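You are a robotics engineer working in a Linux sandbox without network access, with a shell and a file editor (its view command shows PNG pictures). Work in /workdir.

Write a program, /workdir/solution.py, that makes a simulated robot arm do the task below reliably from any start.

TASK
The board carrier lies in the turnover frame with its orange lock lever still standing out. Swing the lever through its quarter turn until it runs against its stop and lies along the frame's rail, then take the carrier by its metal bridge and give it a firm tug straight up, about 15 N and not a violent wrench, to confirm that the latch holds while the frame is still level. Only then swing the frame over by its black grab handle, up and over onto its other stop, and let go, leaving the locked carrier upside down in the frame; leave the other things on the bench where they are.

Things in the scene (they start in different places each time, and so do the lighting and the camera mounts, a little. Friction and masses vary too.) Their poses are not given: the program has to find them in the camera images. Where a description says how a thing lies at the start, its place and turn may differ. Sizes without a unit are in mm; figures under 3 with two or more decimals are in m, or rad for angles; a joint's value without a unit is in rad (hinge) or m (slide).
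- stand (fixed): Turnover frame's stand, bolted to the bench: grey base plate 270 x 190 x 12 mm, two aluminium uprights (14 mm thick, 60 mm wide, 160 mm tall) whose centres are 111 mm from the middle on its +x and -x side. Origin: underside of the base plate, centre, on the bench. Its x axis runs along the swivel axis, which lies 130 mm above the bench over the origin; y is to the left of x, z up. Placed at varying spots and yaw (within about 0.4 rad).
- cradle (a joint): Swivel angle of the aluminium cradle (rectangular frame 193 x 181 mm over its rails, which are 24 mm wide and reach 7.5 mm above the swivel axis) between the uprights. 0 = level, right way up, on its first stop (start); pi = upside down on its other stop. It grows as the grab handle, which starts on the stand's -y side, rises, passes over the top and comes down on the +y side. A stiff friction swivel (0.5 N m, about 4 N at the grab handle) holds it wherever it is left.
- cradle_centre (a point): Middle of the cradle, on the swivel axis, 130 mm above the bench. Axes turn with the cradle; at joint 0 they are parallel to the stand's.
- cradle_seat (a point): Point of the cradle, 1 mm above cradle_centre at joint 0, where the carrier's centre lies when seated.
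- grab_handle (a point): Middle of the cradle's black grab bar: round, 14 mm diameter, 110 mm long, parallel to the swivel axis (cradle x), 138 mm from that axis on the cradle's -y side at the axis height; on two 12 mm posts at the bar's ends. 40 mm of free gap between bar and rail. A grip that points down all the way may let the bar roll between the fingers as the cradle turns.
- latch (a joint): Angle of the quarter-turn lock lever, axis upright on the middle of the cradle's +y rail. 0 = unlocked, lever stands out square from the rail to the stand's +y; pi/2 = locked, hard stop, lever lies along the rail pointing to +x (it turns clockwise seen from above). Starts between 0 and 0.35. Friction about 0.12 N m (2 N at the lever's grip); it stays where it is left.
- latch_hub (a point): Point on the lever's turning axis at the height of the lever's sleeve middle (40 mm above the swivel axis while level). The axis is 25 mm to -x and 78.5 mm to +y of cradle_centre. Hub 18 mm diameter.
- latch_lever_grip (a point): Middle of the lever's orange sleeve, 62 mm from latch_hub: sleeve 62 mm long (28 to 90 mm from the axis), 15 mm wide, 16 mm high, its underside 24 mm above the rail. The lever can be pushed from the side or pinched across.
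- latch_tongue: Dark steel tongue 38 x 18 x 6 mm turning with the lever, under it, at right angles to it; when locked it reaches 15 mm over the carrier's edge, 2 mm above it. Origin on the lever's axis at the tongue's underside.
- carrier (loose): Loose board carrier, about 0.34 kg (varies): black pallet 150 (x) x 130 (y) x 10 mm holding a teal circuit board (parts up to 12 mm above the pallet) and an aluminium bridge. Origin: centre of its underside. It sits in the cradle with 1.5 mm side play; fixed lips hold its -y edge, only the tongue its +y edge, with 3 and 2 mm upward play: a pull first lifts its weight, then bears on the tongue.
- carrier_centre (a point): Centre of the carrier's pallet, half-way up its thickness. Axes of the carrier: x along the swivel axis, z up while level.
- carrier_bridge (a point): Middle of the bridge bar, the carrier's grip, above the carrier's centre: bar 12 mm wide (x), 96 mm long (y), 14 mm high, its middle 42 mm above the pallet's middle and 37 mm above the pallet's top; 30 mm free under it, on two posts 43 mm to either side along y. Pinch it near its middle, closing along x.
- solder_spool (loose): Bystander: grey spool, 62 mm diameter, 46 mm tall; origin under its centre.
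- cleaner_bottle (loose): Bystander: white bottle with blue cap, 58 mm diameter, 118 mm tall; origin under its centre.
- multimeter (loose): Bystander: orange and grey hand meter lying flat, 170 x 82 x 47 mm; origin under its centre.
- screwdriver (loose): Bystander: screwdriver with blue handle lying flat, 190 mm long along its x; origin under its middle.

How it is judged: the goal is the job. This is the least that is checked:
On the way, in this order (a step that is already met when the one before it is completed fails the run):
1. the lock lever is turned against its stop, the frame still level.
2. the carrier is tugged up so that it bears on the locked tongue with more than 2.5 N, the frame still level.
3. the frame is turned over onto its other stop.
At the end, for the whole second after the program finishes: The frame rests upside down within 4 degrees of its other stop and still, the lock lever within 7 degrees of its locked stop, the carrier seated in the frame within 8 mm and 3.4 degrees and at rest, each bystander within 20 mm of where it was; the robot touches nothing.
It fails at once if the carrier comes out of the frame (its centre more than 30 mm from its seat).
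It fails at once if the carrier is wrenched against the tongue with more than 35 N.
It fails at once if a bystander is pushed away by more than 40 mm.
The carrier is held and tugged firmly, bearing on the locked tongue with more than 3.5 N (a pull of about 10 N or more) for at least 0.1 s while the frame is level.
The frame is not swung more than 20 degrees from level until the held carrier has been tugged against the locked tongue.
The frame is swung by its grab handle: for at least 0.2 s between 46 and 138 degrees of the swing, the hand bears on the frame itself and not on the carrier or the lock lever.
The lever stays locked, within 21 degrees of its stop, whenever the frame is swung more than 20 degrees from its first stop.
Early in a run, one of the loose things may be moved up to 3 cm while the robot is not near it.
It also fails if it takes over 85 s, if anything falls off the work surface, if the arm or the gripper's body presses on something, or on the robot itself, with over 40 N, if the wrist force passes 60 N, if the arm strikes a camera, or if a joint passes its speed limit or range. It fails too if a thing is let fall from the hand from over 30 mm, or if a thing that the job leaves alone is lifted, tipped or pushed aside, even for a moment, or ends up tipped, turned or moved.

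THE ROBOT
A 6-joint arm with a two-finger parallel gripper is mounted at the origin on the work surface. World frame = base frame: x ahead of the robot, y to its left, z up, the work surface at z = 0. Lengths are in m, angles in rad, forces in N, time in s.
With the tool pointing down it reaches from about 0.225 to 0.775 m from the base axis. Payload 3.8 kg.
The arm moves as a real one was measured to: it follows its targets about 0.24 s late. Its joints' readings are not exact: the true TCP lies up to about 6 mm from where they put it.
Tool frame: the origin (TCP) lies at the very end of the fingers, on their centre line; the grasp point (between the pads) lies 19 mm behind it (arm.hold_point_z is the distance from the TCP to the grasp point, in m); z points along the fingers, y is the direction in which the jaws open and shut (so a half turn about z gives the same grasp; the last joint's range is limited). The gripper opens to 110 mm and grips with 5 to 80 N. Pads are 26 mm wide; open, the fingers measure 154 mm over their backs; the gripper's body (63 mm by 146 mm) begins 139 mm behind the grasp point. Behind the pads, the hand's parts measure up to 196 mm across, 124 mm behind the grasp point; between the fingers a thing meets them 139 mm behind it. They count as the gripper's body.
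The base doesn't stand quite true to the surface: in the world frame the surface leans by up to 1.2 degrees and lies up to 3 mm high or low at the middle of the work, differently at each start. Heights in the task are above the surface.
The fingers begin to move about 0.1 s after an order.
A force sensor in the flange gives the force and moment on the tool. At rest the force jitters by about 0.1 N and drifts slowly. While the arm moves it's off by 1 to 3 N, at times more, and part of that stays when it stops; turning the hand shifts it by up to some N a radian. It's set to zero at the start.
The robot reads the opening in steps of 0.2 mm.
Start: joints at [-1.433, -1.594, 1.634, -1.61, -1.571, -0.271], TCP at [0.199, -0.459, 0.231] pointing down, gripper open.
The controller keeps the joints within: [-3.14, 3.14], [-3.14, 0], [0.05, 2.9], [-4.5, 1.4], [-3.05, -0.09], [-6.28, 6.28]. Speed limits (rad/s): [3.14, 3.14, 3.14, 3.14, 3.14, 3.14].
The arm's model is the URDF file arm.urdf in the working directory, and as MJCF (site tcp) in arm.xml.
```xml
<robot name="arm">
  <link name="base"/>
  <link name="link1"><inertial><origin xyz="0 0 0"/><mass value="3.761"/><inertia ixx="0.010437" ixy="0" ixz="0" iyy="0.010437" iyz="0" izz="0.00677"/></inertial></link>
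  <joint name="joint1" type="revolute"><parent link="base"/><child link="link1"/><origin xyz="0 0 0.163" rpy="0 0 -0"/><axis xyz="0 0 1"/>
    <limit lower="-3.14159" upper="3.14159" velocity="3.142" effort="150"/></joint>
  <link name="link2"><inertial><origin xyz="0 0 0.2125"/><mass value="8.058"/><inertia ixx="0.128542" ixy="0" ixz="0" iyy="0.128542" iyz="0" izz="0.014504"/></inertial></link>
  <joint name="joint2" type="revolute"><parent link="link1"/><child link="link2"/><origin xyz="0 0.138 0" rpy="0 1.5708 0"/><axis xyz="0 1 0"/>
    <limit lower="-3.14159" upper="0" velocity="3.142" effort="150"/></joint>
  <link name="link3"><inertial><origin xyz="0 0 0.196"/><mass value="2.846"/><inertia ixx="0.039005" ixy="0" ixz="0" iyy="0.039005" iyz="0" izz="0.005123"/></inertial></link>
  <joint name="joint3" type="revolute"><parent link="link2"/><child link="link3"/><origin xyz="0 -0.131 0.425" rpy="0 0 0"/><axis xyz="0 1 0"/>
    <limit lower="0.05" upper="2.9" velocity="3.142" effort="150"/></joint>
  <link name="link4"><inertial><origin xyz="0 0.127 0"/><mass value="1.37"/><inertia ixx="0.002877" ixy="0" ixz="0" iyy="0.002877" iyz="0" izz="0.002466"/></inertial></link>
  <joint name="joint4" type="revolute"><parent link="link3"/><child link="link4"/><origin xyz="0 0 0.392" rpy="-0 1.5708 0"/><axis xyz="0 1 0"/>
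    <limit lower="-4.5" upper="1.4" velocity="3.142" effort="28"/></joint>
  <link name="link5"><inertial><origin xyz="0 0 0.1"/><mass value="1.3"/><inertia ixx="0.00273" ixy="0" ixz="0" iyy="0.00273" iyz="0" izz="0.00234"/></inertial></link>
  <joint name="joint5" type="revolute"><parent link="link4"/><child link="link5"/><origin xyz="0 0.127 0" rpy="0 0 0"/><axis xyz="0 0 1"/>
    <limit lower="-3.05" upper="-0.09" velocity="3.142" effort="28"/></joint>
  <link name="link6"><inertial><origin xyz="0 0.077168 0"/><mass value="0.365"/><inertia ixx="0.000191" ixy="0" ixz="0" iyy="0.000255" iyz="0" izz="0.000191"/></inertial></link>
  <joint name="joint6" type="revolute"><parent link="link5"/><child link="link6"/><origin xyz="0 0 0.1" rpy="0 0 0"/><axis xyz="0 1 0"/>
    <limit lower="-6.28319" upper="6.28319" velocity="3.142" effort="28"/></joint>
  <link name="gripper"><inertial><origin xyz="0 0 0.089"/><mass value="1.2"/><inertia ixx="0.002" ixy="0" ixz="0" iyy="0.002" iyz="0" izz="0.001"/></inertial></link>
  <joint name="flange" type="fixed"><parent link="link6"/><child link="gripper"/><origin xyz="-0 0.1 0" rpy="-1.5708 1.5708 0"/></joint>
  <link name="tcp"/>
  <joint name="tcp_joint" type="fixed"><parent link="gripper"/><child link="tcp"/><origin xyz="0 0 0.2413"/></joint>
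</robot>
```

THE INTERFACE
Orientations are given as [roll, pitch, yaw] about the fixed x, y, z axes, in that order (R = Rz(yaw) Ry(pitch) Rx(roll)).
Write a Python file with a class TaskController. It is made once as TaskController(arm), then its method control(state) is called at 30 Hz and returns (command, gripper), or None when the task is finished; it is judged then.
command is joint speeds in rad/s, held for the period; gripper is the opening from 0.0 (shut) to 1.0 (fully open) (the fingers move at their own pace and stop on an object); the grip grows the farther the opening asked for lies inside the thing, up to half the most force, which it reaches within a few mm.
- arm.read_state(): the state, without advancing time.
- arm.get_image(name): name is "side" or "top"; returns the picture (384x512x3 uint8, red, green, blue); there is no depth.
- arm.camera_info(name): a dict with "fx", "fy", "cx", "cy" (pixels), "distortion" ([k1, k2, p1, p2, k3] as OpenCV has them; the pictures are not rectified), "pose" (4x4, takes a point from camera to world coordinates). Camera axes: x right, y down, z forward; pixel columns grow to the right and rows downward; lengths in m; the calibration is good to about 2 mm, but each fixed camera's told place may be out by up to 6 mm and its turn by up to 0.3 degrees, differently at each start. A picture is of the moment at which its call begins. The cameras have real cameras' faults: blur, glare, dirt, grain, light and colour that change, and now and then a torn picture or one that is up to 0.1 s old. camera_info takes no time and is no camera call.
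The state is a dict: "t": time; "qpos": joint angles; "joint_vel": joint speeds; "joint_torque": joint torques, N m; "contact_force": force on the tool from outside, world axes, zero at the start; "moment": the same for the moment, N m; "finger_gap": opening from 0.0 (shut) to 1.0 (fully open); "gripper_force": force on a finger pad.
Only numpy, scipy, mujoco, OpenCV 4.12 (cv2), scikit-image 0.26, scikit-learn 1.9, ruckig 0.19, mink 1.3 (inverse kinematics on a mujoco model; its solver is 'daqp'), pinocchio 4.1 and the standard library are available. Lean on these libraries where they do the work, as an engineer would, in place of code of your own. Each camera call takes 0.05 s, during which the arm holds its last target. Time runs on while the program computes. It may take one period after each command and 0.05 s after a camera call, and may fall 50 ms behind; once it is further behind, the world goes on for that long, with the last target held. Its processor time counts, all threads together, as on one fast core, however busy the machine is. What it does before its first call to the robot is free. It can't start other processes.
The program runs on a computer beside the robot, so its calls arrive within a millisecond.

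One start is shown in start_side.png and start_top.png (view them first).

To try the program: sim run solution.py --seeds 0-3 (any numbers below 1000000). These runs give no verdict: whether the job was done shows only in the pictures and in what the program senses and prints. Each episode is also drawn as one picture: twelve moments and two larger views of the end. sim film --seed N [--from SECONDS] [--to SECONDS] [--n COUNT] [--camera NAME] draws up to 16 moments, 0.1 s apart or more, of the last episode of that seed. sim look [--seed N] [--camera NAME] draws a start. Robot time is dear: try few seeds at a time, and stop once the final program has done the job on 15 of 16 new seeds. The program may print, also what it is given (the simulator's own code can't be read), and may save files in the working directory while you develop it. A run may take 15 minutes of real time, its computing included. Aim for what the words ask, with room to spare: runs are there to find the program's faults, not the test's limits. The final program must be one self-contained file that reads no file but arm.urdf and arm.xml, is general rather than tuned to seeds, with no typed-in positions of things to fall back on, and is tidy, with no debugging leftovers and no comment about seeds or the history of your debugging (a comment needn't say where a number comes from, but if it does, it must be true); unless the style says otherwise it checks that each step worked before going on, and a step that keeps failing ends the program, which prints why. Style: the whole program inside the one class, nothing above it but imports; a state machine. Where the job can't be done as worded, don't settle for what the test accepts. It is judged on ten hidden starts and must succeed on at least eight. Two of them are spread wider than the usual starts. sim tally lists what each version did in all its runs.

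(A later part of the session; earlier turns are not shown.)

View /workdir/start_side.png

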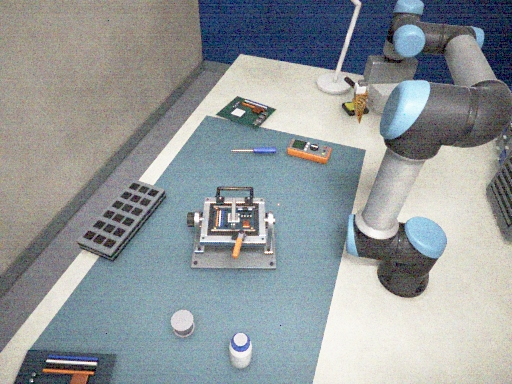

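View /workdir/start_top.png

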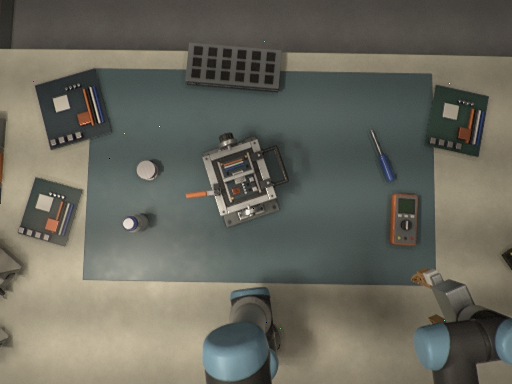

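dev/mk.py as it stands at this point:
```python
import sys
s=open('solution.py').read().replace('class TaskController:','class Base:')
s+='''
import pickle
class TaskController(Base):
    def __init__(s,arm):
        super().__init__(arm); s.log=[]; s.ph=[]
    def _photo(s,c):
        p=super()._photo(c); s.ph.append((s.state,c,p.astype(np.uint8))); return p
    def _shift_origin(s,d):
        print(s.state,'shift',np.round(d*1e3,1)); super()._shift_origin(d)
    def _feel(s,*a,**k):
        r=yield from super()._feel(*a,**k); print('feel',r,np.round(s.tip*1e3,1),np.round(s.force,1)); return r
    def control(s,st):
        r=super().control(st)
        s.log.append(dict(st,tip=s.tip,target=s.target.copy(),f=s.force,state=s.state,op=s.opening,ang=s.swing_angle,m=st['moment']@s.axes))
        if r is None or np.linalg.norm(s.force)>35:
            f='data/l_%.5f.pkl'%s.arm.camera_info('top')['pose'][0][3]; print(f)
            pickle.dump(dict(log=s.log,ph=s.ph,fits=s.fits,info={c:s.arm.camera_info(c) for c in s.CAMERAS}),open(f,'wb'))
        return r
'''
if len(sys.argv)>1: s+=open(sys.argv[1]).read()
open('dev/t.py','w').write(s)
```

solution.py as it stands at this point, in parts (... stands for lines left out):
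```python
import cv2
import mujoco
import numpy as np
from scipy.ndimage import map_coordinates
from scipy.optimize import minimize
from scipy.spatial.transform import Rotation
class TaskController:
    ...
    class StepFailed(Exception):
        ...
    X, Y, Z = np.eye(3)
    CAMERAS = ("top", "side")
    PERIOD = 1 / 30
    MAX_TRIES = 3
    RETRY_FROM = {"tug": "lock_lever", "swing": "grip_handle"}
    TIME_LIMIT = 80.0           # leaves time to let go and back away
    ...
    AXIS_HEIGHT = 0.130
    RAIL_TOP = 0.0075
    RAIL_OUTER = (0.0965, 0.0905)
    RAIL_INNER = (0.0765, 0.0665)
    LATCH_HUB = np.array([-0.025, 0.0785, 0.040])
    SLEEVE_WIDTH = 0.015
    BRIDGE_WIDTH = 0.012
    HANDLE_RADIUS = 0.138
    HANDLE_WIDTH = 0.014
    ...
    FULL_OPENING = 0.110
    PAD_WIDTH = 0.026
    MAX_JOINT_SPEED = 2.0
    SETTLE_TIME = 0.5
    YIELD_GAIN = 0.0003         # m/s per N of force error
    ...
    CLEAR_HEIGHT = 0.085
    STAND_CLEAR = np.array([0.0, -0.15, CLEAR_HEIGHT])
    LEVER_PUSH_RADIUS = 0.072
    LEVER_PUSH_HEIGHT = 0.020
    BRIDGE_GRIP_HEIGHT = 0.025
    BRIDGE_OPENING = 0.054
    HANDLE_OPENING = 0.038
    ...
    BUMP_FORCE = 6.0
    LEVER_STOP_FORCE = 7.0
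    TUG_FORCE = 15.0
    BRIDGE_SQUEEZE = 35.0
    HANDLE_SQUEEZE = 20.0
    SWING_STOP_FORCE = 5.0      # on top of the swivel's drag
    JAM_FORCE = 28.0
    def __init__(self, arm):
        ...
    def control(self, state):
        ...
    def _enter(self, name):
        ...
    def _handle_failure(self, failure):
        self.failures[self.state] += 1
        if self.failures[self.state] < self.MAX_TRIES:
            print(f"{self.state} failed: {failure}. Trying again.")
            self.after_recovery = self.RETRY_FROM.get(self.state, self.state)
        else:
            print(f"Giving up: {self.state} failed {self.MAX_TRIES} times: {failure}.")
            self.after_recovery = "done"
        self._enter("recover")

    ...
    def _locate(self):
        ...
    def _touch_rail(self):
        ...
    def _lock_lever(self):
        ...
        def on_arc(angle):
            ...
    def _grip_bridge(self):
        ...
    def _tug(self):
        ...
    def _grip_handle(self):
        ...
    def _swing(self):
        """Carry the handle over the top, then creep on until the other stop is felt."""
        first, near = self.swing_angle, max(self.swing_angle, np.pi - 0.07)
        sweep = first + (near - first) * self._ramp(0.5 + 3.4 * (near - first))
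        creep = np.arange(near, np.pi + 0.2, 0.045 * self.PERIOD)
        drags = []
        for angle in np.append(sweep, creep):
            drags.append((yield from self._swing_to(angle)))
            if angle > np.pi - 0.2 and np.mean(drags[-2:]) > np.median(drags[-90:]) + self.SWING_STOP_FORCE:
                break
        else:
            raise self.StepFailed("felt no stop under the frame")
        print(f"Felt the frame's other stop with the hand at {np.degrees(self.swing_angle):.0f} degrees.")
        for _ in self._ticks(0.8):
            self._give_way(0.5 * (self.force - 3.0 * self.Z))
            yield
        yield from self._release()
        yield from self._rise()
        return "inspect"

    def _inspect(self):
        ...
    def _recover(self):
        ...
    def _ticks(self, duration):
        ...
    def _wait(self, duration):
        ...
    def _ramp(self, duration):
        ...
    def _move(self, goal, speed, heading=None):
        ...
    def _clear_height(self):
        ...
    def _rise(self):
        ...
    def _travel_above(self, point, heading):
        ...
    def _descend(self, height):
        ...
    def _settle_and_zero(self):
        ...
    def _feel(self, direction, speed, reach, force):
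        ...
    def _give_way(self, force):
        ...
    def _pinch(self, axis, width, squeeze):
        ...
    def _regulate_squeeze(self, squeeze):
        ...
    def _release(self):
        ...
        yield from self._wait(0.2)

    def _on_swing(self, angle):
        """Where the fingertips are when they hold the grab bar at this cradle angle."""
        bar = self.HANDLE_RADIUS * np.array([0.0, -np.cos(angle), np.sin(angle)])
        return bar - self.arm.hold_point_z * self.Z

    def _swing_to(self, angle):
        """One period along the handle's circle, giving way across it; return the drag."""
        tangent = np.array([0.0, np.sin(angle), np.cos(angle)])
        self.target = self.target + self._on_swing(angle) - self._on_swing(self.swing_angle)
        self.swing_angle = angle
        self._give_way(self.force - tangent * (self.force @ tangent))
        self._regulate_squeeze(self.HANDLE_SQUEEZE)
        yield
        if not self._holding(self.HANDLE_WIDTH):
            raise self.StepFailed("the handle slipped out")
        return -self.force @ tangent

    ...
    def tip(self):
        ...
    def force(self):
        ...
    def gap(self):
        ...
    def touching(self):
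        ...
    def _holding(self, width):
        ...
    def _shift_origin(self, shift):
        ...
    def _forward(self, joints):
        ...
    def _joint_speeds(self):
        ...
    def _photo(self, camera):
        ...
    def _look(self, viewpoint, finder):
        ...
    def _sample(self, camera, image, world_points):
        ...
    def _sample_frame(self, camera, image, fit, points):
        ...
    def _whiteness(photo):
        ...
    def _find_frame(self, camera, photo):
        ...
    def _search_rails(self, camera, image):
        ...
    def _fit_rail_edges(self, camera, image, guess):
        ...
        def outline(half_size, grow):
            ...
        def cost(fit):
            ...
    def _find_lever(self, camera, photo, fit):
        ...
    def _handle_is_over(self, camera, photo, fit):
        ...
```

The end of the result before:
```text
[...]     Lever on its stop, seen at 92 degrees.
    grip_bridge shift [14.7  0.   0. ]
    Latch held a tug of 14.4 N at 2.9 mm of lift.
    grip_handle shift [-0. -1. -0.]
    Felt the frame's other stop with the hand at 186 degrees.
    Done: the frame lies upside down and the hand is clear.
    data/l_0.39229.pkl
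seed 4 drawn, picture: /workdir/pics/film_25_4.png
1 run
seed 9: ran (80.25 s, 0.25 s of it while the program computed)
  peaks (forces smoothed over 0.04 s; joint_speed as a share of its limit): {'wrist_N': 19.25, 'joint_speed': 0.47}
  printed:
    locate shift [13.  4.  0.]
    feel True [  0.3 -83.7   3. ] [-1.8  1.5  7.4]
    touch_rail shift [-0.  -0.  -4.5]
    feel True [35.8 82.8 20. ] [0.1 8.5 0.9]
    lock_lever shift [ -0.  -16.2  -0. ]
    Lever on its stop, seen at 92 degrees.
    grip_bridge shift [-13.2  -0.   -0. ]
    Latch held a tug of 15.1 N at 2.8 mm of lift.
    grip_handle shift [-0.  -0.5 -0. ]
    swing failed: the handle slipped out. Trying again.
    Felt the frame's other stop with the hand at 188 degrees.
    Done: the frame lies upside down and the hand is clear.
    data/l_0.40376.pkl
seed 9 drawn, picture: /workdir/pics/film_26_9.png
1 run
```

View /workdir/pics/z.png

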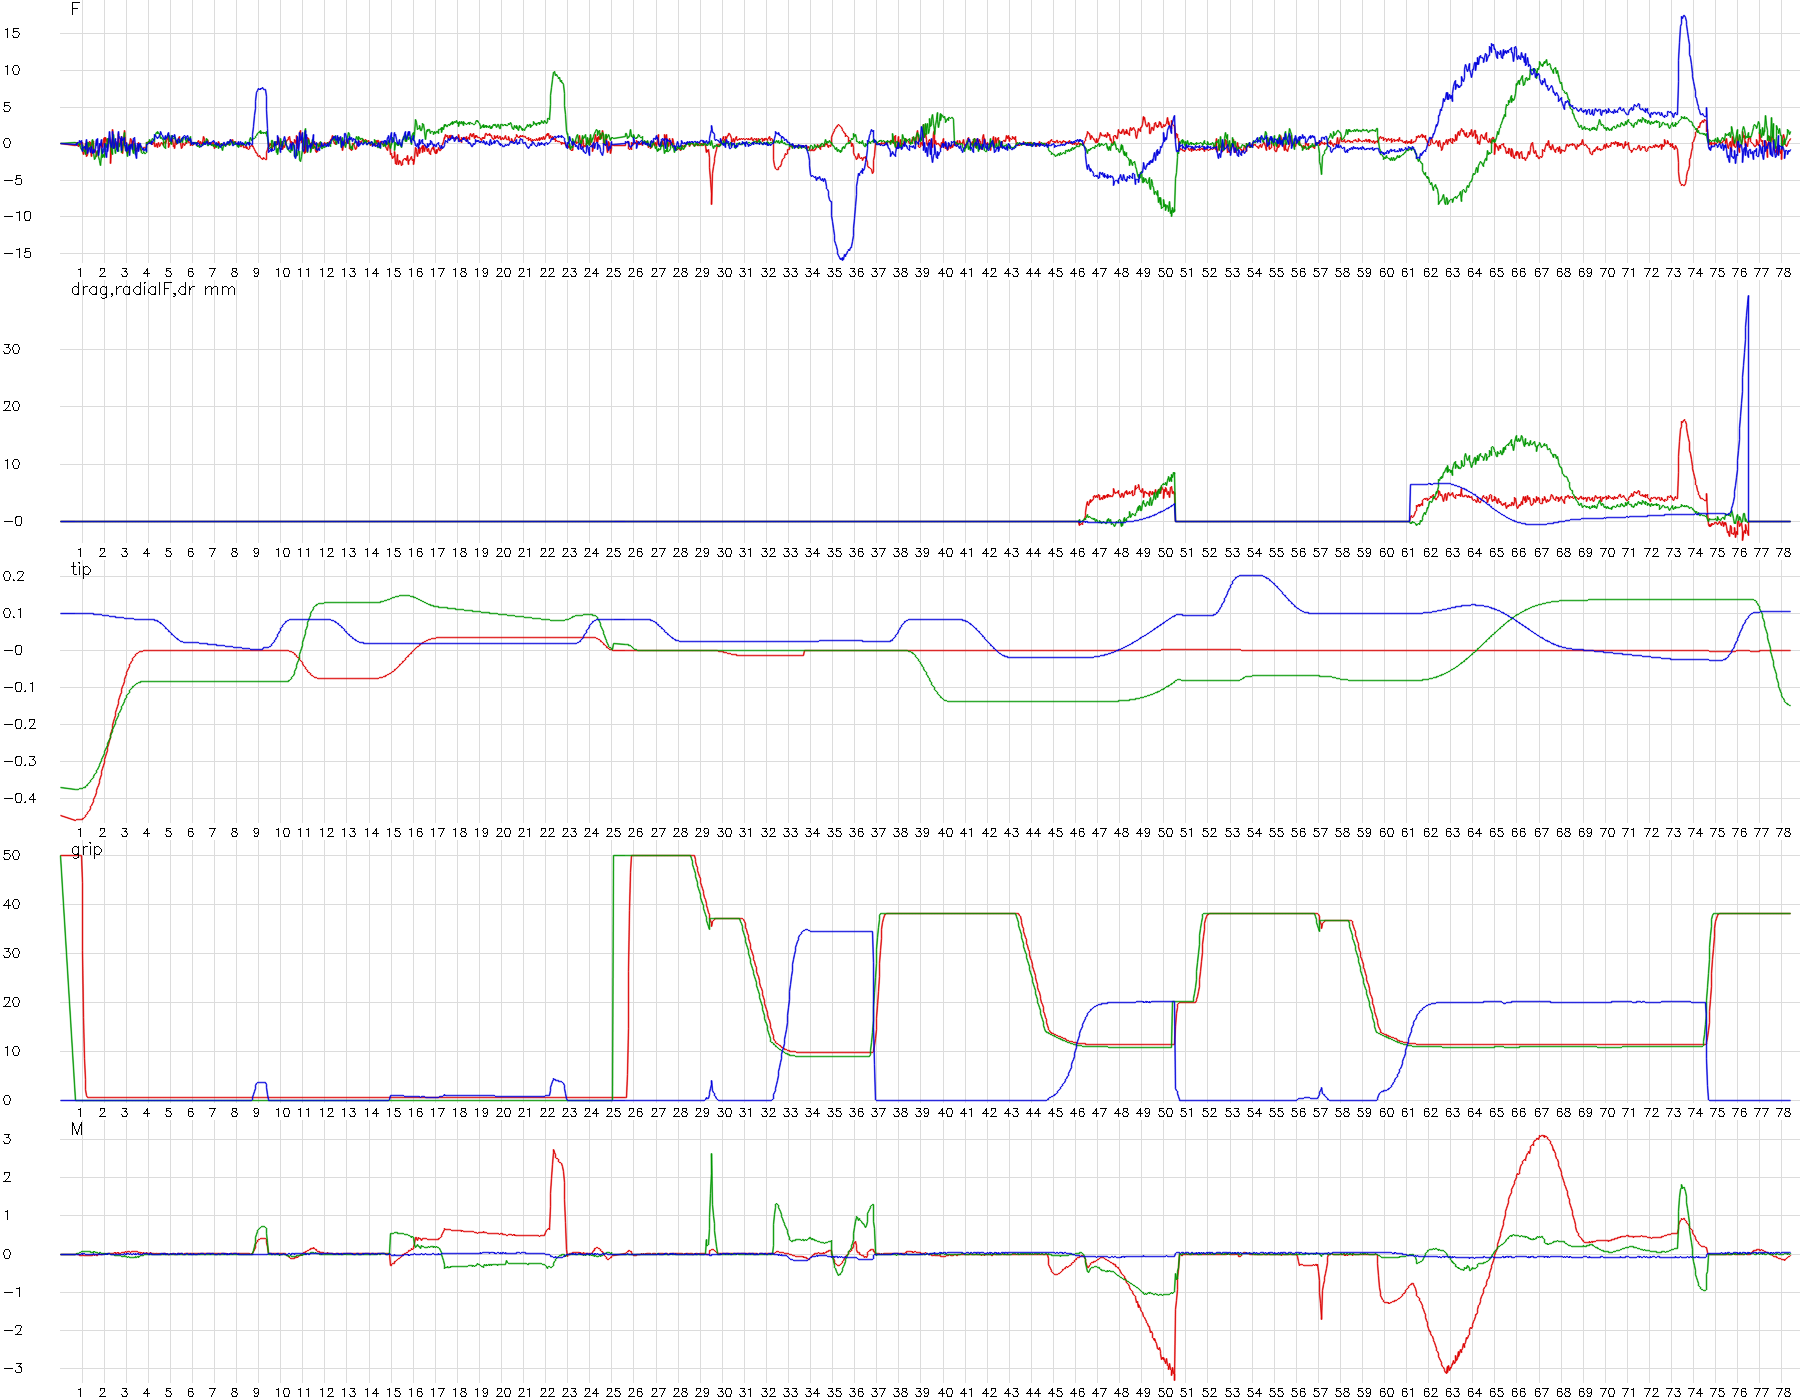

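```bash
cd /workdir; python3 - <<'E'
s=open('solution.py').read()
def R(a,b):
    global s
    assert s.count(a)==1,a
    s=s.replace(a,b)
R('''        self.failures[self.state] += 1
''','''        if self.state == "swing":
            self.swing_angle = self._hand_angle()
        self.failures[self.state] += 1
''')
R('''    def _swing_to(''','''    def _hand_angle(self):
        """The cradle angle that the hand has really reached; it lags behind swing_angle."""
        _, y, z = self.tip + self.arm.hold_point_z * self.Z
        return np.pi / 2 + np.arctan2(y, z)

    def _swing_to(''')
R("with the hand at {np.degrees(self.swing_angle):.0f}","with the hand at {np.degrees(self._hand_angle()):.0f}")
open('solution.py','w').write(s)
E
sed -n 1,385p solution.py; python3 dev/mk.py dev/f.py; sim run dev/t.py --seeds 9
```

```text
import cv2
import mujoco
import numpy as np
from scipy.ndimage import map_coordinates
from scipy.optimize import minimize
from scipy.spatial.transform import Rotation


class TaskController:
    """Lock the carrier in the turnover frame, tug-test the latch, turn the frame over.

    A state machine:
        locate -> touch_rail -> lock_lever -> grip_bridge -> tug
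               -> grip_handle -> swing -> inspect -> done
    Each state is a generator that yields once per control period and returns the
    name of the next state. A state whose check fails raises StepFailed; the hand
    then backs away (state "recover") and the step is tried again or given up.

    The cameras place the frame to about a centimetre; touch does the rest.
    Positions and forces are in the stand's axes, from the cradle's centre, unless
    they are called world. Units: m, rad, N, s. The tool always points down.
    """

    class StepFailed(Exception):
        """A step's check failed; the message says why."""

    X, Y, Z = np.eye(3)
    CAMERAS = ("top", "side")
    PERIOD = 1 / 30
    MAX_TRIES = 3
    RETRY_FROM = {"tug": "lock_lever", "swing": "grip_handle"}
    TIME_LIMIT = 80.0           # leaves time to let go and back away

    # The frame and the carrier.
    AXIS_HEIGHT = 0.130
    RAIL_TOP = 0.0075
    RAIL_OUTER = (0.0965, 0.0905)
    RAIL_INNER = (0.0765, 0.0665)
    LATCH_HUB = np.array([-0.025, 0.0785, 0.040])
    SLEEVE_WIDTH = 0.015
    BRIDGE_WIDTH = 0.012
    HANDLE_RADIUS = 0.138
    HANDLE_WIDTH = 0.014

    # The robot.
    FULL_OPENING = 0.110
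    PAD_WIDTH = 0.026
    MAX_JOINT_SPEED = 2.0
    SETTLE_TIME = 0.5
    YIELD_GAIN = 0.0003         # m/s per N of force error

    # Where the fingertips go.
    CLEAR_HEIGHT = 0.085
    STAND_CLEAR = np.array([0.0, -0.15, CLEAR_HEIGHT])
    LEVER_PUSH_RADIUS = 0.072
    LEVER_PUSH_HEIGHT = 0.020
    BRIDGE_GRIP_HEIGHT = 0.025
    BRIDGE_OPENING = 0.054
    HANDLE_OPENING = 0.038

    # Forces.
    BUMP_FORCE = 6.0
    LEVER_STOP_FORCE = 7.0
    TUG_FORCE = 15.0
    BRIDGE_SQUEEZE = 35.0
    HANDLE_SQUEEZE = 20.0
    SWING_STOP_FORCE = 5.0      # on top of the swivel's drag
    JAM_FORCE = 28.0

    def __init__(self, arm):
        self.arm = arm
        self.model = mujoco.MjModel.from_xml_path("arm.xml")
        self.data = mujoco.MjData(self.model)
        self.tcp_site = self.model.site("tcp").id

        self.origin = np.zeros(3)   # cradle centre, world
        self.axes = np.eye(3)       # stand's axes, world
        self.yaw = 0.0
        self.fits = {}              # (x, y, yaw) of the frame as each camera sees it
        self.lever_angle = 0.0
        self.swing_angle = 0.0
        self.force_zero = np.zeros(3)

        self.sensed = None
        self.joint_target = None
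        self.target = None          # fingertips
        self.heading = None         # world direction in which the jaws open
        self.opening = self.FULL_OPENING

        self.states = {
            "locate": self._locate,
            "touch_rail": self._touch_rail,
            "lock_lever": self._lock_lever,
            "grip_bridge": self._grip_bridge,
            "tug": self._tug,
            "grip_handle": self._grip_handle,
            "swing": self._swing,
            "inspect": self._inspect,
            "recover": self._recover,
        }
        self.failures = dict.fromkeys(self.states, 0)
        self.after_recovery = None
        self._enter("locate")

    # ------------------------------------------------------------ state machine

    def control(self, state):
        self.sensed = state
        if self.joint_target is None:
            self.joint_target = np.array(state["qpos"])
            self.target, rotation = self._forward(self.joint_target)
            self.heading = np.arctan2(rotation[1, 1], rotation[0, 1])
        if state["t"] > self.TIME_LIMIT and self.after_recovery != "done":
            print(f"Giving up: out of time in {self.state}.")
            self.after_recovery = "done"
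            self._enter("recover")
        while self.state != "done":
            try:
                if self.state != "recover" and np.linalg.norm(self.force) > self.JAM_FORCE:
                    raise self.StepFailed("too much force on the hand")
                next(self.activity)
                return self._joint_speeds(), self.opening / self.FULL_OPENING
            except StopIteration as finished:
                self._enter(finished.value)
            except self.StepFailed as failure:
                self._handle_failure(failure)
        return None

    def _enter(self, name):
        self.state = name
        self.activity = None if name == "done" else self.states[name]()

    def _handle_failure(self, failure):
        if self.state == "swing":
            self.swing_angle = self._hand_angle()
        self.failures[self.state] += 1
        if self.failures[self.state] < self.MAX_TRIES:
            print(f"{self.state} failed: {failure}. Trying again.")
            self.after_recovery = self.RETRY_FROM.get(self.state, self.state)
        else:
            print(f"Giving up: {self.state} failed {self.MAX_TRIES} times: {failure}.")
            self.after_recovery = "done"
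        self._enter("recover")

    # ------------------------------------------------------------------- states

    def _locate(self):
        """Find the frame in both cameras, and the lever's angle."""
        photos = {name: self._photo(name) for name in self.CAMERAS}
        found = {name: self._find_frame(name, photo) for name, photo in photos.items()}
        clarity, clearest = max(found.values(), key=lambda match: match[0])
        if clarity < 1.25:
            raise self.StepFailed("neither camera shows the frame clearly")
        fits = {name: fit for name, (_, fit) in found.items()
                if np.all(np.abs(fit - clearest) < (0.03, 0.03, 0.06))}
        angles = [self._find_lever(name, photos[name], fit) for name, fit in fits.items()]
        angles = [angle for angle in angles if angle is not None]
        if not angles:
            raise self.StepFailed("neither camera shows the lock lever")

        self.fits = fits
        self.lever_angle = min(angles)
        x, y, self.yaw = np.mean(list(fits.values()), axis=0)
        self.origin = np.array([x, y, self.AXIS_HEIGHT])
        self.axes = Rotation.from_euler("z", self.yaw).as_matrix()
        self.target = (self.target - self.origin) @ self.axes
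        yield
        return "touch_rail"

    def _touch_rail(self):
        """Measure the frame's height on the -y rail, where a touch bears on the first stop."""
        spot = np.array([0.0, 0.007 - self.RAIL_OUTER[1], self.RAIL_TOP])
        self.opening = 0.0
        yield from self._travel_above(spot, self.yaw)
        yield from self._descend(spot[2] + 0.014)
        touched = yield from self._feel(-self.Z, speed=0.007, reach=0.032, force=3.0)
        if not touched:
            raise self.StepFailed("felt no rail where the cameras put it")
        self._shift_origin(self.Z * (self.tip[2] - spot[2]))
        yield from self._rise()
        return "lock_lever"

    def _lock_lever(self):
        """Push the lever round with the shut fingers until it is felt and seen on its stop."""
        def on_arc(angle):
            place = self.LATCH_HUB[:2] + self.LEVER_PUSH_RADIUS * np.array([np.sin(angle), np.cos(angle)])
            return np.append(place, self.LEVER_PUSH_HEIGHT)

        first, last = self.lever_angle - 0.8, 1.0
        self.opening = 0.0
        yield from self._travel_above(on_arc(first), self.yaw)
        yield from self._descend(self.LEVER_PUSH_HEIGHT)
        for share in self._ramp(3.0):
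            self.target = on_arc(first + share * (last - first))
            yield
            if np.linalg.norm(self.force) > self.LEVER_STOP_FORCE + 2:
                self.target = self.tip
                break
        stopped = yield from self._feel(-self.Y, speed=0.007, reach=0.042, force=self.LEVER_STOP_FORCE)
        offset = self.tip[1] - (self.LATCH_HUB[1] + (self.SLEEVE_WIDTH + self.PAD_WIDTH) / 2)
        yield from self._move(self.target + 0.015 * self.Y, speed=0.05)
        yield from self._rise()

        for viewpoint in (np.zeros(3), self.STAND_CLEAR):
            angles = yield from self._look(viewpoint, self._find_lever)
            if angles:
                self.lever_angle = min(angles, key=lambda angle: abs(angle - np.pi / 2))
                break
        if not stopped:
            raise self.StepFailed("felt no stop behind the lever")
        if not angles or abs(self.lever_angle - np.pi / 2) > 0.15:
            raise self.StepFailed("the lever is not seen lying along the rail")
        self._shift_origin(self.Y * offset)
        print(f"Lever on its stop, seen at {np.degrees(self.lever_angle):.0f} degrees.")
        return "grip_bridge"

    def _grip_bridge(self):
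        """Pinch the middle of the carrier's bridge."""
        self.opening = self.BRIDGE_OPENING
        yield from self._travel_above(np.zeros(3), self.yaw)
        yield from self._descend(self.BRIDGE_GRIP_HEIGHT)
        yield from self._pinch(self.X, self.BRIDGE_WIDTH, self.BRIDGE_SQUEEZE)
        self._shift_origin(self.X * self.tip[0])
        return "tug"

    def _tug(self):
        """Pull straight up, hold the pull, and set the carrier down again."""
        seat = self.target.copy()
        pulls = []
        for _ in self._ticks(6.0):
            pull, lift = -self.force[2], self.tip[2] - seat[2]
            if abs(pull - self.TUG_FORCE) < 1.5:
                pulls.append(pull)
            held = len(pulls) * self.PERIOD > 0.6
            if held or lift > 0.012:
                break
            self._give_way(self.force + self.TUG_FORCE * self.Z)
            yield
        held = held and self._holding(self.BRIDGE_WIDTH)
        yield from self._move(seat, speed=0.01)
        yield from self._release()
        if not held:
            raise self.StepFailed(f"the latch did not take the pull ({pull:.1f} N at {lift * 1000:.1f} mm of lift)")
        print(f"Latch held a tug of {np.mean(pulls):.1f} N at {lift * 1000:.1f} mm of lift.")
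        yield from self._rise()
        return "grip_handle"

    def _grip_handle(self):
        """Pinch the middle of the grab bar, lightly enough to let it roll between the pads."""
        grip = self._on_swing(self.swing_angle)
        self.opening = self.HANDLE_OPENING
        yield from self._travel_above(grip, self.yaw + np.pi / 2)
        yield from self._descend(grip[2])
        yield from self._pinch(self.Y, self.HANDLE_WIDTH, self.HANDLE_SQUEEZE)
        if self.swing_angle == 0.0:
            self._shift_origin(self.Y * (self.tip[1] - grip[1]))
        return "swing"

    def _swing(self):
        """Carry the handle over the top, then creep on until the other stop is felt."""
        first, near = self.swing_angle, max(self.swing_angle, np.pi - 0.07)
        sweep = first + (near - first) * self._ramp(0.5 + 3.4 * (near - first))
        creep = np.arange(near, np.pi + 0.2, 0.045 * self.PERIOD)
        drags = []
        for angle in np.append(sweep, creep):
            drags.append((yield from self._swing_to(angle)))
            if angle > np.pi - 0.2 and np.mean(drags[-2:]) > np.median(drags[-90:]) + self.SWING_STOP_FORCE:
                break
        else:
            raise self.StepFailed("felt no stop under the frame")
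        print(f"Felt the frame's other stop with the hand at {np.degrees(self._hand_angle()):.0f} degrees.")
        for _ in self._ticks(0.8):
            self._give_way(0.5 * (self.force - 3.0 * self.Z))
            yield
        yield from self._release()
        yield from self._rise()
        return "inspect"

    def _inspect(self):
        """Stand clear and look whether the handle lies on the far side."""
        if not any((yield from self._look(self.STAND_CLEAR, self._handle_is_over))):
            raise self.StepFailed("neither camera shows the grab handle on the far side")
        print("Done: the frame lies upside down and the hand is clear.")
        return "done"

    def _recover(self):
        """After a failed step: stop, let go of whatever is held and back away upwards."""
        self.target = self.tip
        yield from self._wait(self.SETTLE_TIME)
        if self.fits:
            if self.gap > 0.004:
                yield from self._release()
            yield from self._rise()
        return self.after_recovery

    # ------------------------------------------------------------------ motions

    def _ticks(self, duration):
        return range(int(np.ceil(duration / self.PERIOD)))

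    def _wait(self, duration):
        for _ in self._ticks(duration):
            yield

    def _ramp(self, duration):
        """Shares from 0 to 1, one per period, starting and ending at rest."""
        return (1 - np.cos(np.linspace(0, np.pi, len(self._ticks(duration)) + 1)[1:])) / 2

    def _move(self, goal, speed, heading=None):
        """Move in a straight line at the given mean speed."""
        start, start_heading = self.target, self.heading
        turn = 0.0 if heading is None else heading - start_heading
        for share in self._ramp(0.25 + max(np.linalg.norm(goal - start) / speed, abs(turn))):
            self.target = start + share * (goal - start)
            self.heading = start_heading + share * turn
            yield

    def _clear_height(self):
        return self.CLEAR_HEIGHT + self.HANDLE_RADIUS * abs(np.sin(self.swing_angle))

    def _rise(self):
        yield from self._move(np.append(self.target[:2], self._clear_height()), speed=0.12)

    def _travel_above(self, point, heading):
        yield from self._move(np.append(point[:2], self._clear_height()), speed=0.22, heading=heading)

    def _descend(self, height):
        """Go down through what should be free space, and zero the force sensor there."""
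        yield from self._settle_and_zero()
        for _ in self._move(np.append(self.target[:2], height), speed=0.05):
            yield
            if self.force[2] > self.BUMP_FORCE:
                raise self.StepFailed("the fingers met something on the way down")
        yield from self._settle_and_zero()
        if self.touching:
            raise self.StepFailed("a finger rests against something")

    def _settle_and_zero(self):
        readings = []
        for _ in self._ticks(self.SETTLE_TIME):
            yield
            readings.append(self.sensed["contact_force"])
        self.force_zero = np.mean(readings[-4:], axis=0)

    def _feel(self, direction, speed, reach, force):
        """Creep along direction until resisted with force; return whether that happened."""
        for _ in self._ticks(reach / speed):
            if -self.force @ direction > force:
                self.target = self.tip + 0.001 * direction
                yield from self._wait(0.4)
                if -self.force @ direction > 0.7 * force and self.touching:
                    return True
            self.target = self.target + direction * speed * self.PERIOD
            yield
        return False

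    def _give_way(self, force):
        self.target = self.target + self.YIELD_GAIN * self.PERIOD * force

    def _pinch(self, axis, width, squeeze):
        """Close along axis on a bar, moving the hand so that the bar ends up midway."""
        centred = False
        while self.opening > width:
            self.opening -= 0.018 * self.PERIOD
            yield
            push = self.force @ axis
            if abs(push) > 2.0 and not centred:
                centred = True
                self.opening = self.gap
                offset = np.sign(push) * max(self.gap - width, 0.0) / 2
                for _ in self._move(self.target + offset * axis, speed=0.015):
                    yield
                    if np.sign(push) * (self.force @ axis) < -self.BUMP_FORCE:
                        raise self.StepFailed("the hand met something while centring on the bar")
                yield from self._wait(0.3)
        for _ in self._ticks(1.5):
            self._regulate_squeeze(squeeze)
            self._give_way(axis * (self.force @ axis))
            yield
        if not self._holding(width):
            raise self.StepFailed(f"no bar between the fingers (opening {self.gap * 1000:.1f} mm)")

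    def _regulate_squeeze(self, squeeze):
        change = 0.00012 * (self.sensed["gripper_force"] - squeeze) * self.PERIOD
        self.opening = max(self.opening + change, 0.0)
seed 9: ran (77.64 s, 0.28 s of it while the program computed)
  peaks (forces smoothed over 0.04 s; joint_speed as a share of its limit): {'wrist_N': 18.16, 'joint_speed': 0.47}
  printed:
    locate shift [13.  4.  0.]
    feel True [  0.3 -83.7   3. ] [-1.9  1.2  7.4]
    touch_rail shift [-0.  -0.  -4.5]
    feel True [35.8 82.8 20. ] [0.1 8.6 0.8]
    lock_lever shift [ -0.  -16.2  -0. ]
    Lever on its stop, seen at 92 degrees.
    grip_bridge shift [-13.2  -0.   -0. ]
    Latch held a tug of 15.1 N at 2.9 mm of lift.
    grip_handle shift [-0.  -0.5 -0. ]
    swing failed: the handle slipped out. Trying again.
    Felt the frame's other stop with the hand at 183 degrees.
    Done: the frame lies upside down and the hand is clear.
    data/l_0.40376.pkl
seed 9 drawn, picture: /workdir/pics/film_27_9.png
1 run
```

```bash
cd /workdir; sed -i 's/np.array(\[0.0, -0.15, CLEAR_HEIGHT\])/np.array([-0.05, -0.15, CLEAR_HEIGHT])/' solution.py; sim run solution.py --seeds 1000-1003 | tee data/final.txt
```

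```text
seed 1000: ran (64.17 s, 0.17 s of it while the program computed)
  peaks (forces smoothed over 0.04 s; joint_speed as a share of its limit): {'wrist_N': 16.79, 'joint_speed': 0.47}
  printed:
    Lever on its stop, seen at 89 degrees.
    Latch held a tug of 14.5 N at 2.9 mm of lift.
    Felt the frame's other stop with the hand at 183 degrees.
    Done: the frame lies upside down and the hand is clear.
seed 1001: ran (64.03 s, 0.23 s of it while the program computed)
  peaks (forces smoothed over 0.04 s; joint_speed as a share of its limit): {'wrist_N': 18.98, 'joint_speed': 0.46}
  printed:
    Lever on its stop, seen at 91 degrees.
    Latch held a tug of 15.0 N at 2.8 mm of lift.
    Felt the frame's other stop with the hand at 182 degrees.
    Done: the frame lies upside down and the hand is clear.
seed 1002: ran (64.13 s, 0.23 s of it while the program computed)
  peaks (forces smoothed over 0.04 s; joint_speed as a share of its limit): {'wrist_N': 16.04, 'joint_speed': 0.47}
  printed:
    Lever on its stop, seen at 90 degrees.
    Latch held a tug of 14.5 N at 2.9 mm of lift.
    Felt the frame's other stop with the hand at 183 degrees.
    Done: the frame lies upside down and the hand is clear.
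seed 1003: ran (64.06 s, 0.26 s of it while the program computed)
  peaks (forces smoothed over 0.04 s; joint_speed as a share of its limit): {'wrist_N': 19.67, 'joint_speed': 0.48}
  printed:
    Lever on its stop, seen at 91 degrees.
    Latch held a tug of 14.9 N at 2.8 mm of lift.
    Felt the frame's other stop with the hand at 182 degrees.
    Done: the frame lies upside down and the hand is clear.
seed 1000 drawn, picture: /workdir/pics/film_31_1000.png
seed 1001 drawn, picture: /workdir/pics/film_31_1001.png
seed 1002 drawn, picture: /workdir/pics/film_31_1002.png
seed 1003 drawn, picture: /workdir/pics/film_31_1003.png
4 run
```

```bash
cd /workdir; for r in 1004-1007 1008-1011 1012-1015; do sim run solution.py --seeds $r | tee -a data/final.txt; grep -qE "Giving up|stopped" data/final.txt && break; done; sim tally
python3 - <<'E'
import cv2,glob,numpy as np
F=sorted(glob.glob('pics/film_*_10??.png'),key=lambda f:f[-8:]); L=[]
for f in F:
    im=cv2.imread(f)[675:]; im=np.hstack([im[60:380,60:540],im[110:430,720:1080]]).copy(); cv2.putText(im,f[-8:-4],(5,22),0,.7,(0,255,255),2); L.append(im)
for k in range(len(L)//8): cv2.imwrite(f'pics/end{k}.png',np.vstack([np.hstack(L[8*k+i:8*k+i+2]) for i in range(0,8,2)]))
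E
```

```text
seed 1004: ran (62.86 s, 0.19 s of it while the program computed)
  peaks (forces smoothed over 0.04 s; joint_speed as a share of its limit): {'wrist_N': 18.1, 'joint_speed': 0.48}
  printed:
    Lever on its stop, seen at 91 degrees.
    Latch held a tug of 15.1 N at 2.9 mm of lift.
    Felt the frame's other stop with the hand at 182 degrees.
    Done: the frame lies upside down and the hand is clear.
seed 1005: ran (65.8 s, 0.2 s of it while the program computed)
  peaks (forces smoothed over 0.04 s; joint_speed as a share of its limit): {'wrist_N': 17.76, 'joint_speed': 0.47}
  printed:
    Lever on its stop, seen at 93 degrees.
    Latch held a tug of 14.5 N at 2.9 mm of lift.
    Felt the frame's other stop with the hand at 182 degrees.
    Done: the frame lies upside down and the hand is clear.
seed 1006: ran (63.8 s, 0.2 s of it while the program computed)
  peaks (forces smoothed over 0.04 s; joint_speed as a share of its limit): {'wrist_N': 17.74, 'joint_speed': 0.48}
  printed:
    Lever on its stop, seen at 92 degrees.
    Latch held a tug of 14.7 N at 2.8 mm of lift.
    Felt the frame's other stop with the hand at 182 degrees.
    Done: the frame lies upside down and the hand is clear.
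seed 1007: ran (64.89 s, 0.12 s of it while the program computed)
  peaks (forces smoothed over 0.04 s; joint_speed as a share of its limit): {'wrist_N': 16.4, 'joint_speed': 0.48}
  printed:
    Lever on its stop, seen at 92 degrees.
    Latch held a tug of 14.4 N at 2.9 mm of lift.
    Felt the frame's other stop with the hand at 183 degrees.
    Done: the frame lies upside down and the hand is clear.
seed 1004 drawn, picture: /workdir/pics/film_35_1004.png
seed 1005 drawn, picture: /workdir/pics/film_35_1005.png
seed 1006 drawn, picture: /workdir/pics/film_35_1006.png
seed 1007 drawn, picture: /workdir/pics/film_35_1007.png
4 run
seed 1008: ran (62.61 s, 0.21 s of it while the program computed)
  peaks (forces smoothed over 0.04 s; joint_speed as a share of its limit): {'wrist_N': 18.59, 'joint_speed': 0.45}
  printed:
    Lever on its stop, seen at 91 degrees.
    Latch held a tug of 15.0 N at 2.9 mm of lift.
    Felt the frame's other stop with the hand at 182 degrees.
    Done: the frame lies upside down and the hand is clear.
seed 1009: ran (64.85 s, 0.18 s of it while the program computed)
  peaks (forces smoothed over 0.04 s; joint_speed as a share of its limit): {'wrist_N': 18.63, 'joint_speed': 0.48}
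  printed:
    Lever on its stop, seen at 90 degrees.
    Latch held a tug of 14.7 N at 2.9 mm of lift.
    Felt the frame's other stop with the hand at 181 degrees.
    Done: the frame lies upside down and the hand is clear.
seed 1010: ran (65.23 s, 0.13 s of it while the program computed)
  peaks (forces smoothed over 0.04 s; joint_speed as a share of its limit): {'wrist_N': 18.46, 'joint_speed': 0.46}
  printed:
    Lever on its stop, seen at 92 degrees.
    Latch held a tug of 14.7 N at 2.9 mm of lift.
    Felt the frame's other stop with the hand at 182 degrees.
    Done: the frame lies upside down and the hand is clear.
seed 1011: ran (63.18 s, 0.14 s of it while the program computed)
  peaks (forces smoothed over 0.04 s; joint_speed as a share of its limit): {'wrist_N': 18.71, 'joint_speed': 0.49}
  printed:
    Lever on its stop, seen at 90 degrees.
    Latch held a tug of 15.2 N at 2.8 mm of lift.
    Felt the frame's other stop with the hand at 182 degrees.
    Done: the frame lies upside down and the hand is clear.
seed 1008 drawn, picture: /workdir/pics/film_39_1008.png
seed 1009 drawn, picture: /workdir/pics/film_39_1009.png
seed 1010 drawn, picture: /workdir/pics/film_39_1010.png
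seed 1011 drawn, picture: /workdir/pics/film_39_1011.png
4 run
seed 1012: ran (63.7 s, 0.2 s of it while the program computed)
  peaks (forces smoothed over 0.04 s; joint_speed as a share of its limit): {'wrist_N': 19.15, 'joint_speed': 0.48}
  printed:
    Lever on its stop, seen at 89 degrees.
    Latch held a tug of 15.2 N at 2.8 mm of lift.
    Felt the frame's other stop with the hand at 183 degrees.
    Done: the frame lies upside down and the hand is clear.
seed 1013: ran (65.01 s, 0.14 s of it while the program computed)
  peaks (forces smoothed over 0.04 s; joint_speed as a share of its limit): {'wrist_N': 19.43, 'joint_speed': 0.47}
  printed:
    Lever on its stop, seen at 90 degrees.
    Latch held a tug of 14.6 N at 2.8 mm of lift.
    Felt the frame's other stop with the hand at 181 degrees.
    Done: the frame lies upside down and the hand is clear.
seed 1014: ran (63.96 s, 0.19 s of it while the program computed)
  peaks (forces smoothed over 0.04 s; joint_speed as a share of its limit): {'wrist_N': 19.16, 'joint_speed': 0.46}
  printed:
    Lever on its stop, seen at 90 degrees.
    Latch held a tug of 14.9 N at 2.8 mm of lift.
    Felt the frame's other stop with the hand at 183 degrees.
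    Done: the frame lies upside down and the hand is clear.
seed 1015: ran (65.51 s, 0.21 s of it while the program computed)
  peaks (forces smoothed over 0.04 s; joint_speed as a share of its limit): {'wrist_N': 17.1, 'joint_speed': 0.47}
  printed:
    Lever on its stop, seen at 92 degrees.
    Latch held a tug of 14.4 N at 2.9 mm of lift.
    Felt the frame's other stop with the hand at 182 degrees.
    Done: the frame lies upside down and the hand is clear.
seed 1012 drawn, picture: /workdir/pics/film_43_1012.png
seed 1013 drawn, picture: /workdir/pics/film_43_1013.png
seed 1014 drawn, picture: /workdir/pics/film_43_1014.png
seed 1015 drawn, picture: /workdir/pics/film_43_1015.png
4 run
version 1, dev/grab.py: 2 runs, on seeds 0-1; peak wrist force 0 N, highest fall 0 mm, largest shift of a thing to be left alone 0 mm
version 2, dev/grab.py: 14 runs, on seeds 2-15; peak wrist force 0 N, highest fall 0 mm, largest shift of a thing to be left alone 0 mm
version 3, dev/t1.py: 1 runs, on seeds 1; peak wrist force 14 N, highest fall 0 mm, largest shift of a thing to be left alone 0 mm
version 4, dev/t.py: 1 runs, on seeds 1; peak wrist force 60 N, highest fall 0 mm, largest shift of a thing to be left alone 0 mm
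version 5, dev/t.py: 1 runs, on seeds 1; peak wrist force 18 N, highest fall 0 mm, largest shift of a thing to be left alone 0 mm
version 6, dev/t.py: 5 runs, on seeds 3-4,9-11; peak wrist force 20 N, highest fall 0 mm, largest shift of a thing to be left alone 0 mm
version 7, dev/t.py: 1 runs, on seeds 4; peak wrist force 17 N, highest fall 0 mm, largest shift of a thing to be left alone 0 mm
version 8, dev/t.py: 1 runs, on seeds 9; peak wrist force 19 N, highest fall 0 mm, largest shift of a thing to be left alone 0 mm
version 9, dev/t.py: 1 runs, on seeds 9; peak wrist force 18 N, highest fall 0 mm, largest shift of a thing to be left alone 0 mm
version 10, solution.py as it stands: 16 runs, on seeds 1000-1015; peak wrist force 20 N, highest fall 0 mm, largest shift of a thing to be left alone 0 mm
```

View /workdir/pics/end0.png

View /workdir/pics/end1.png

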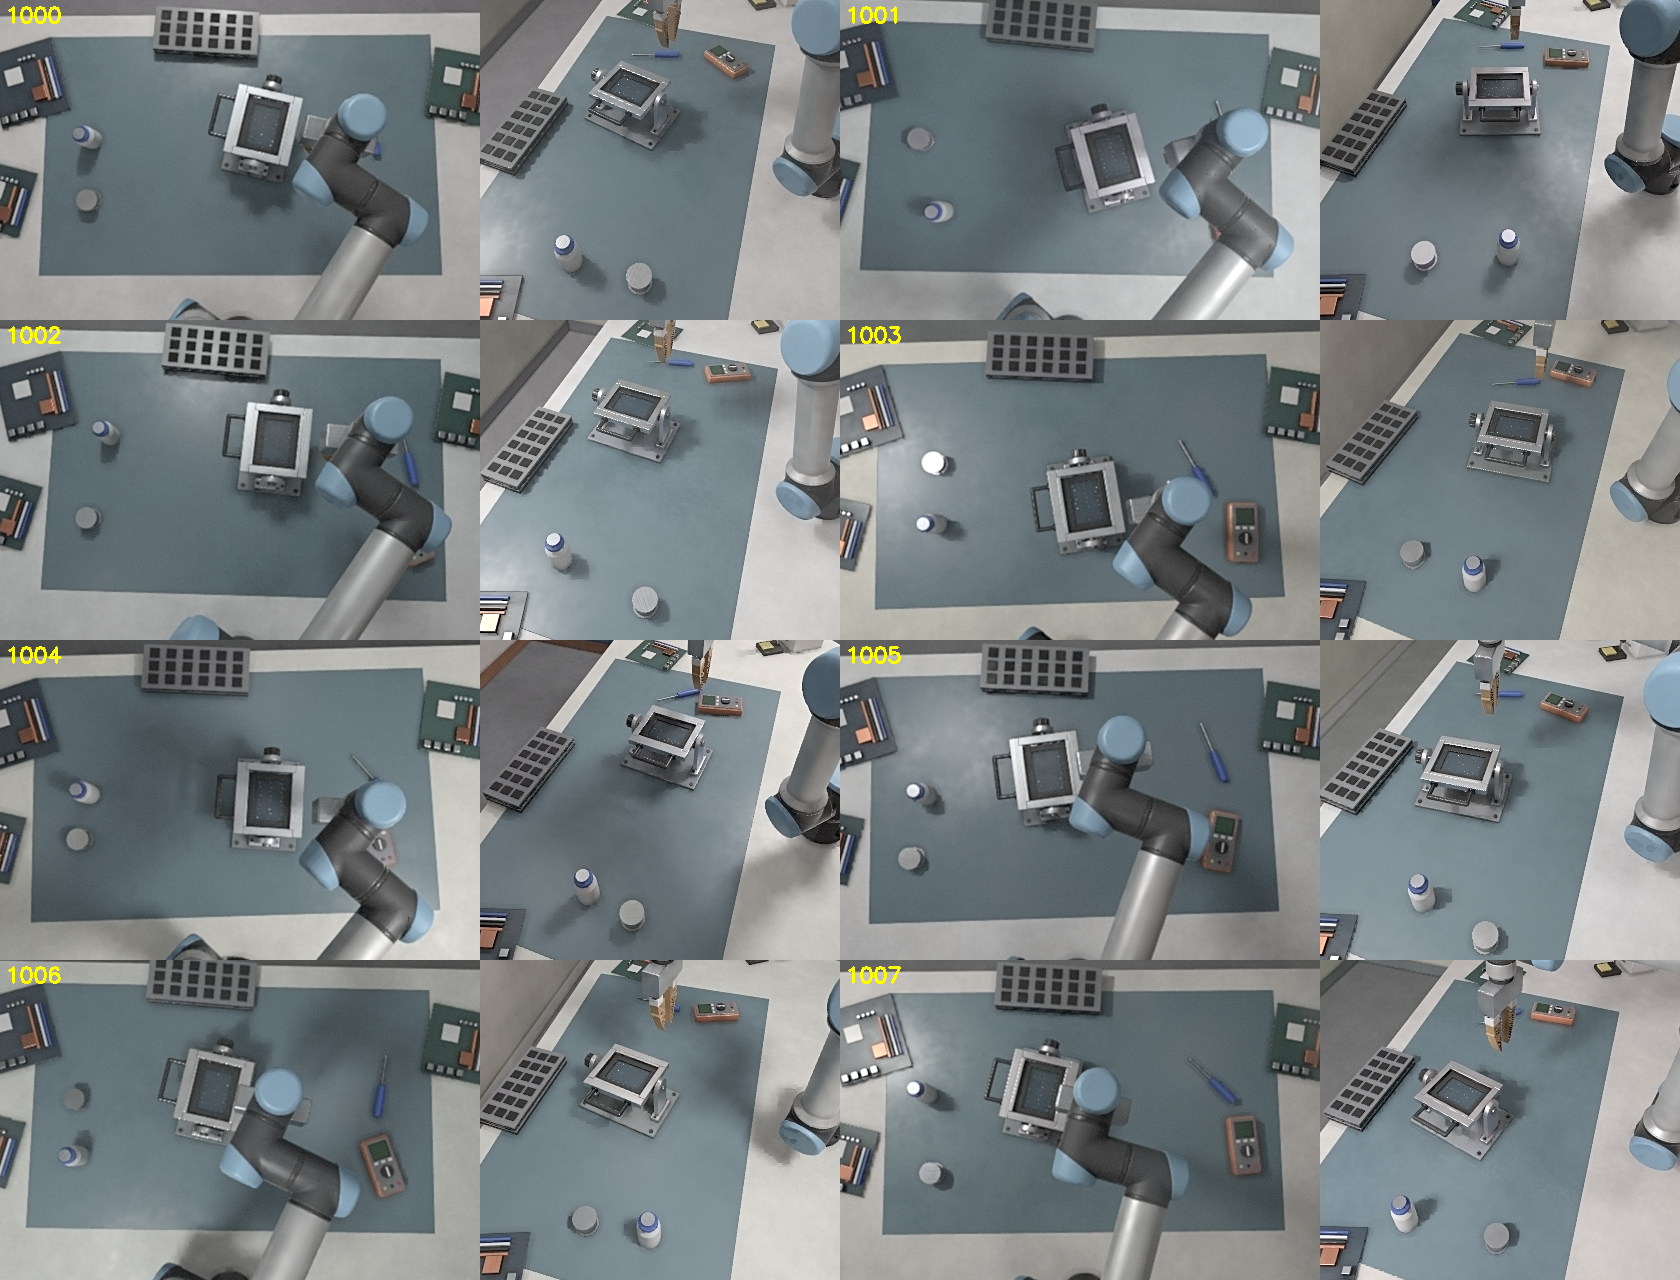

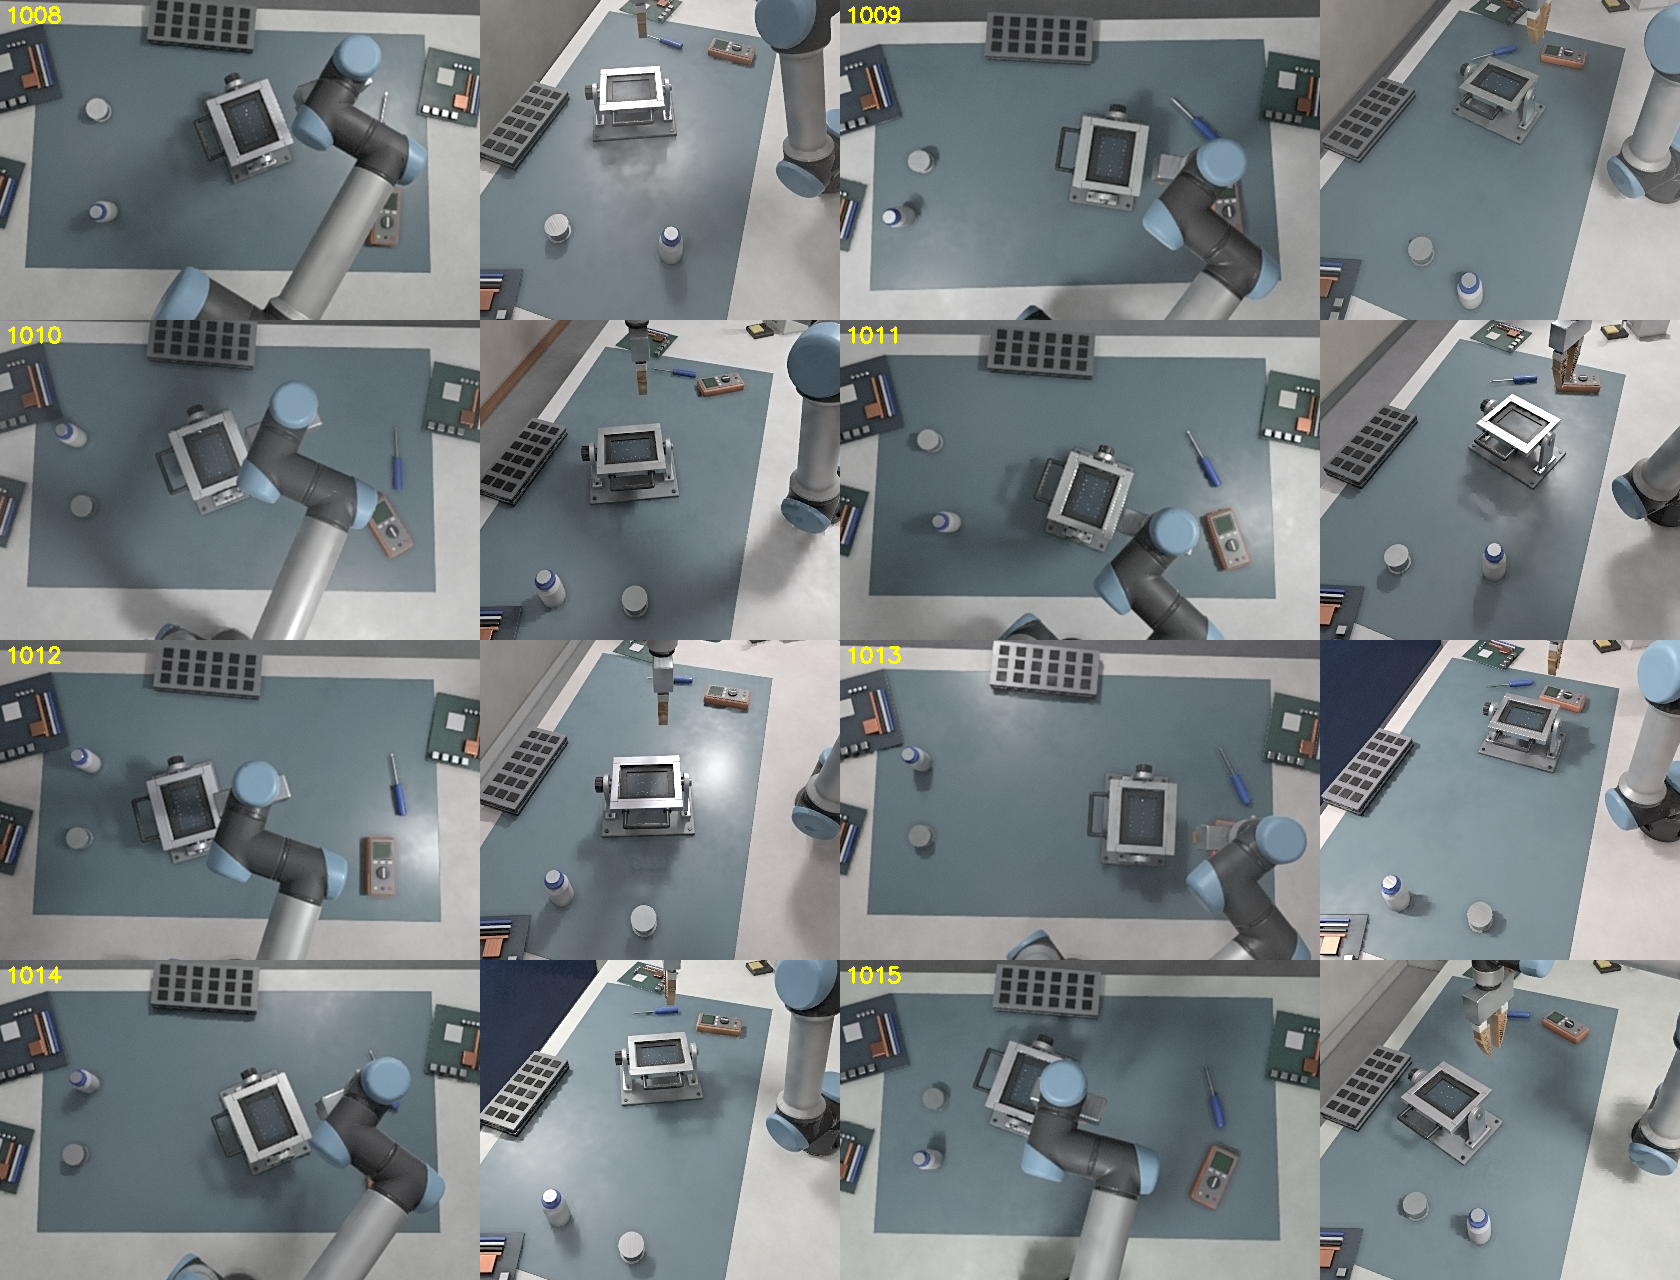

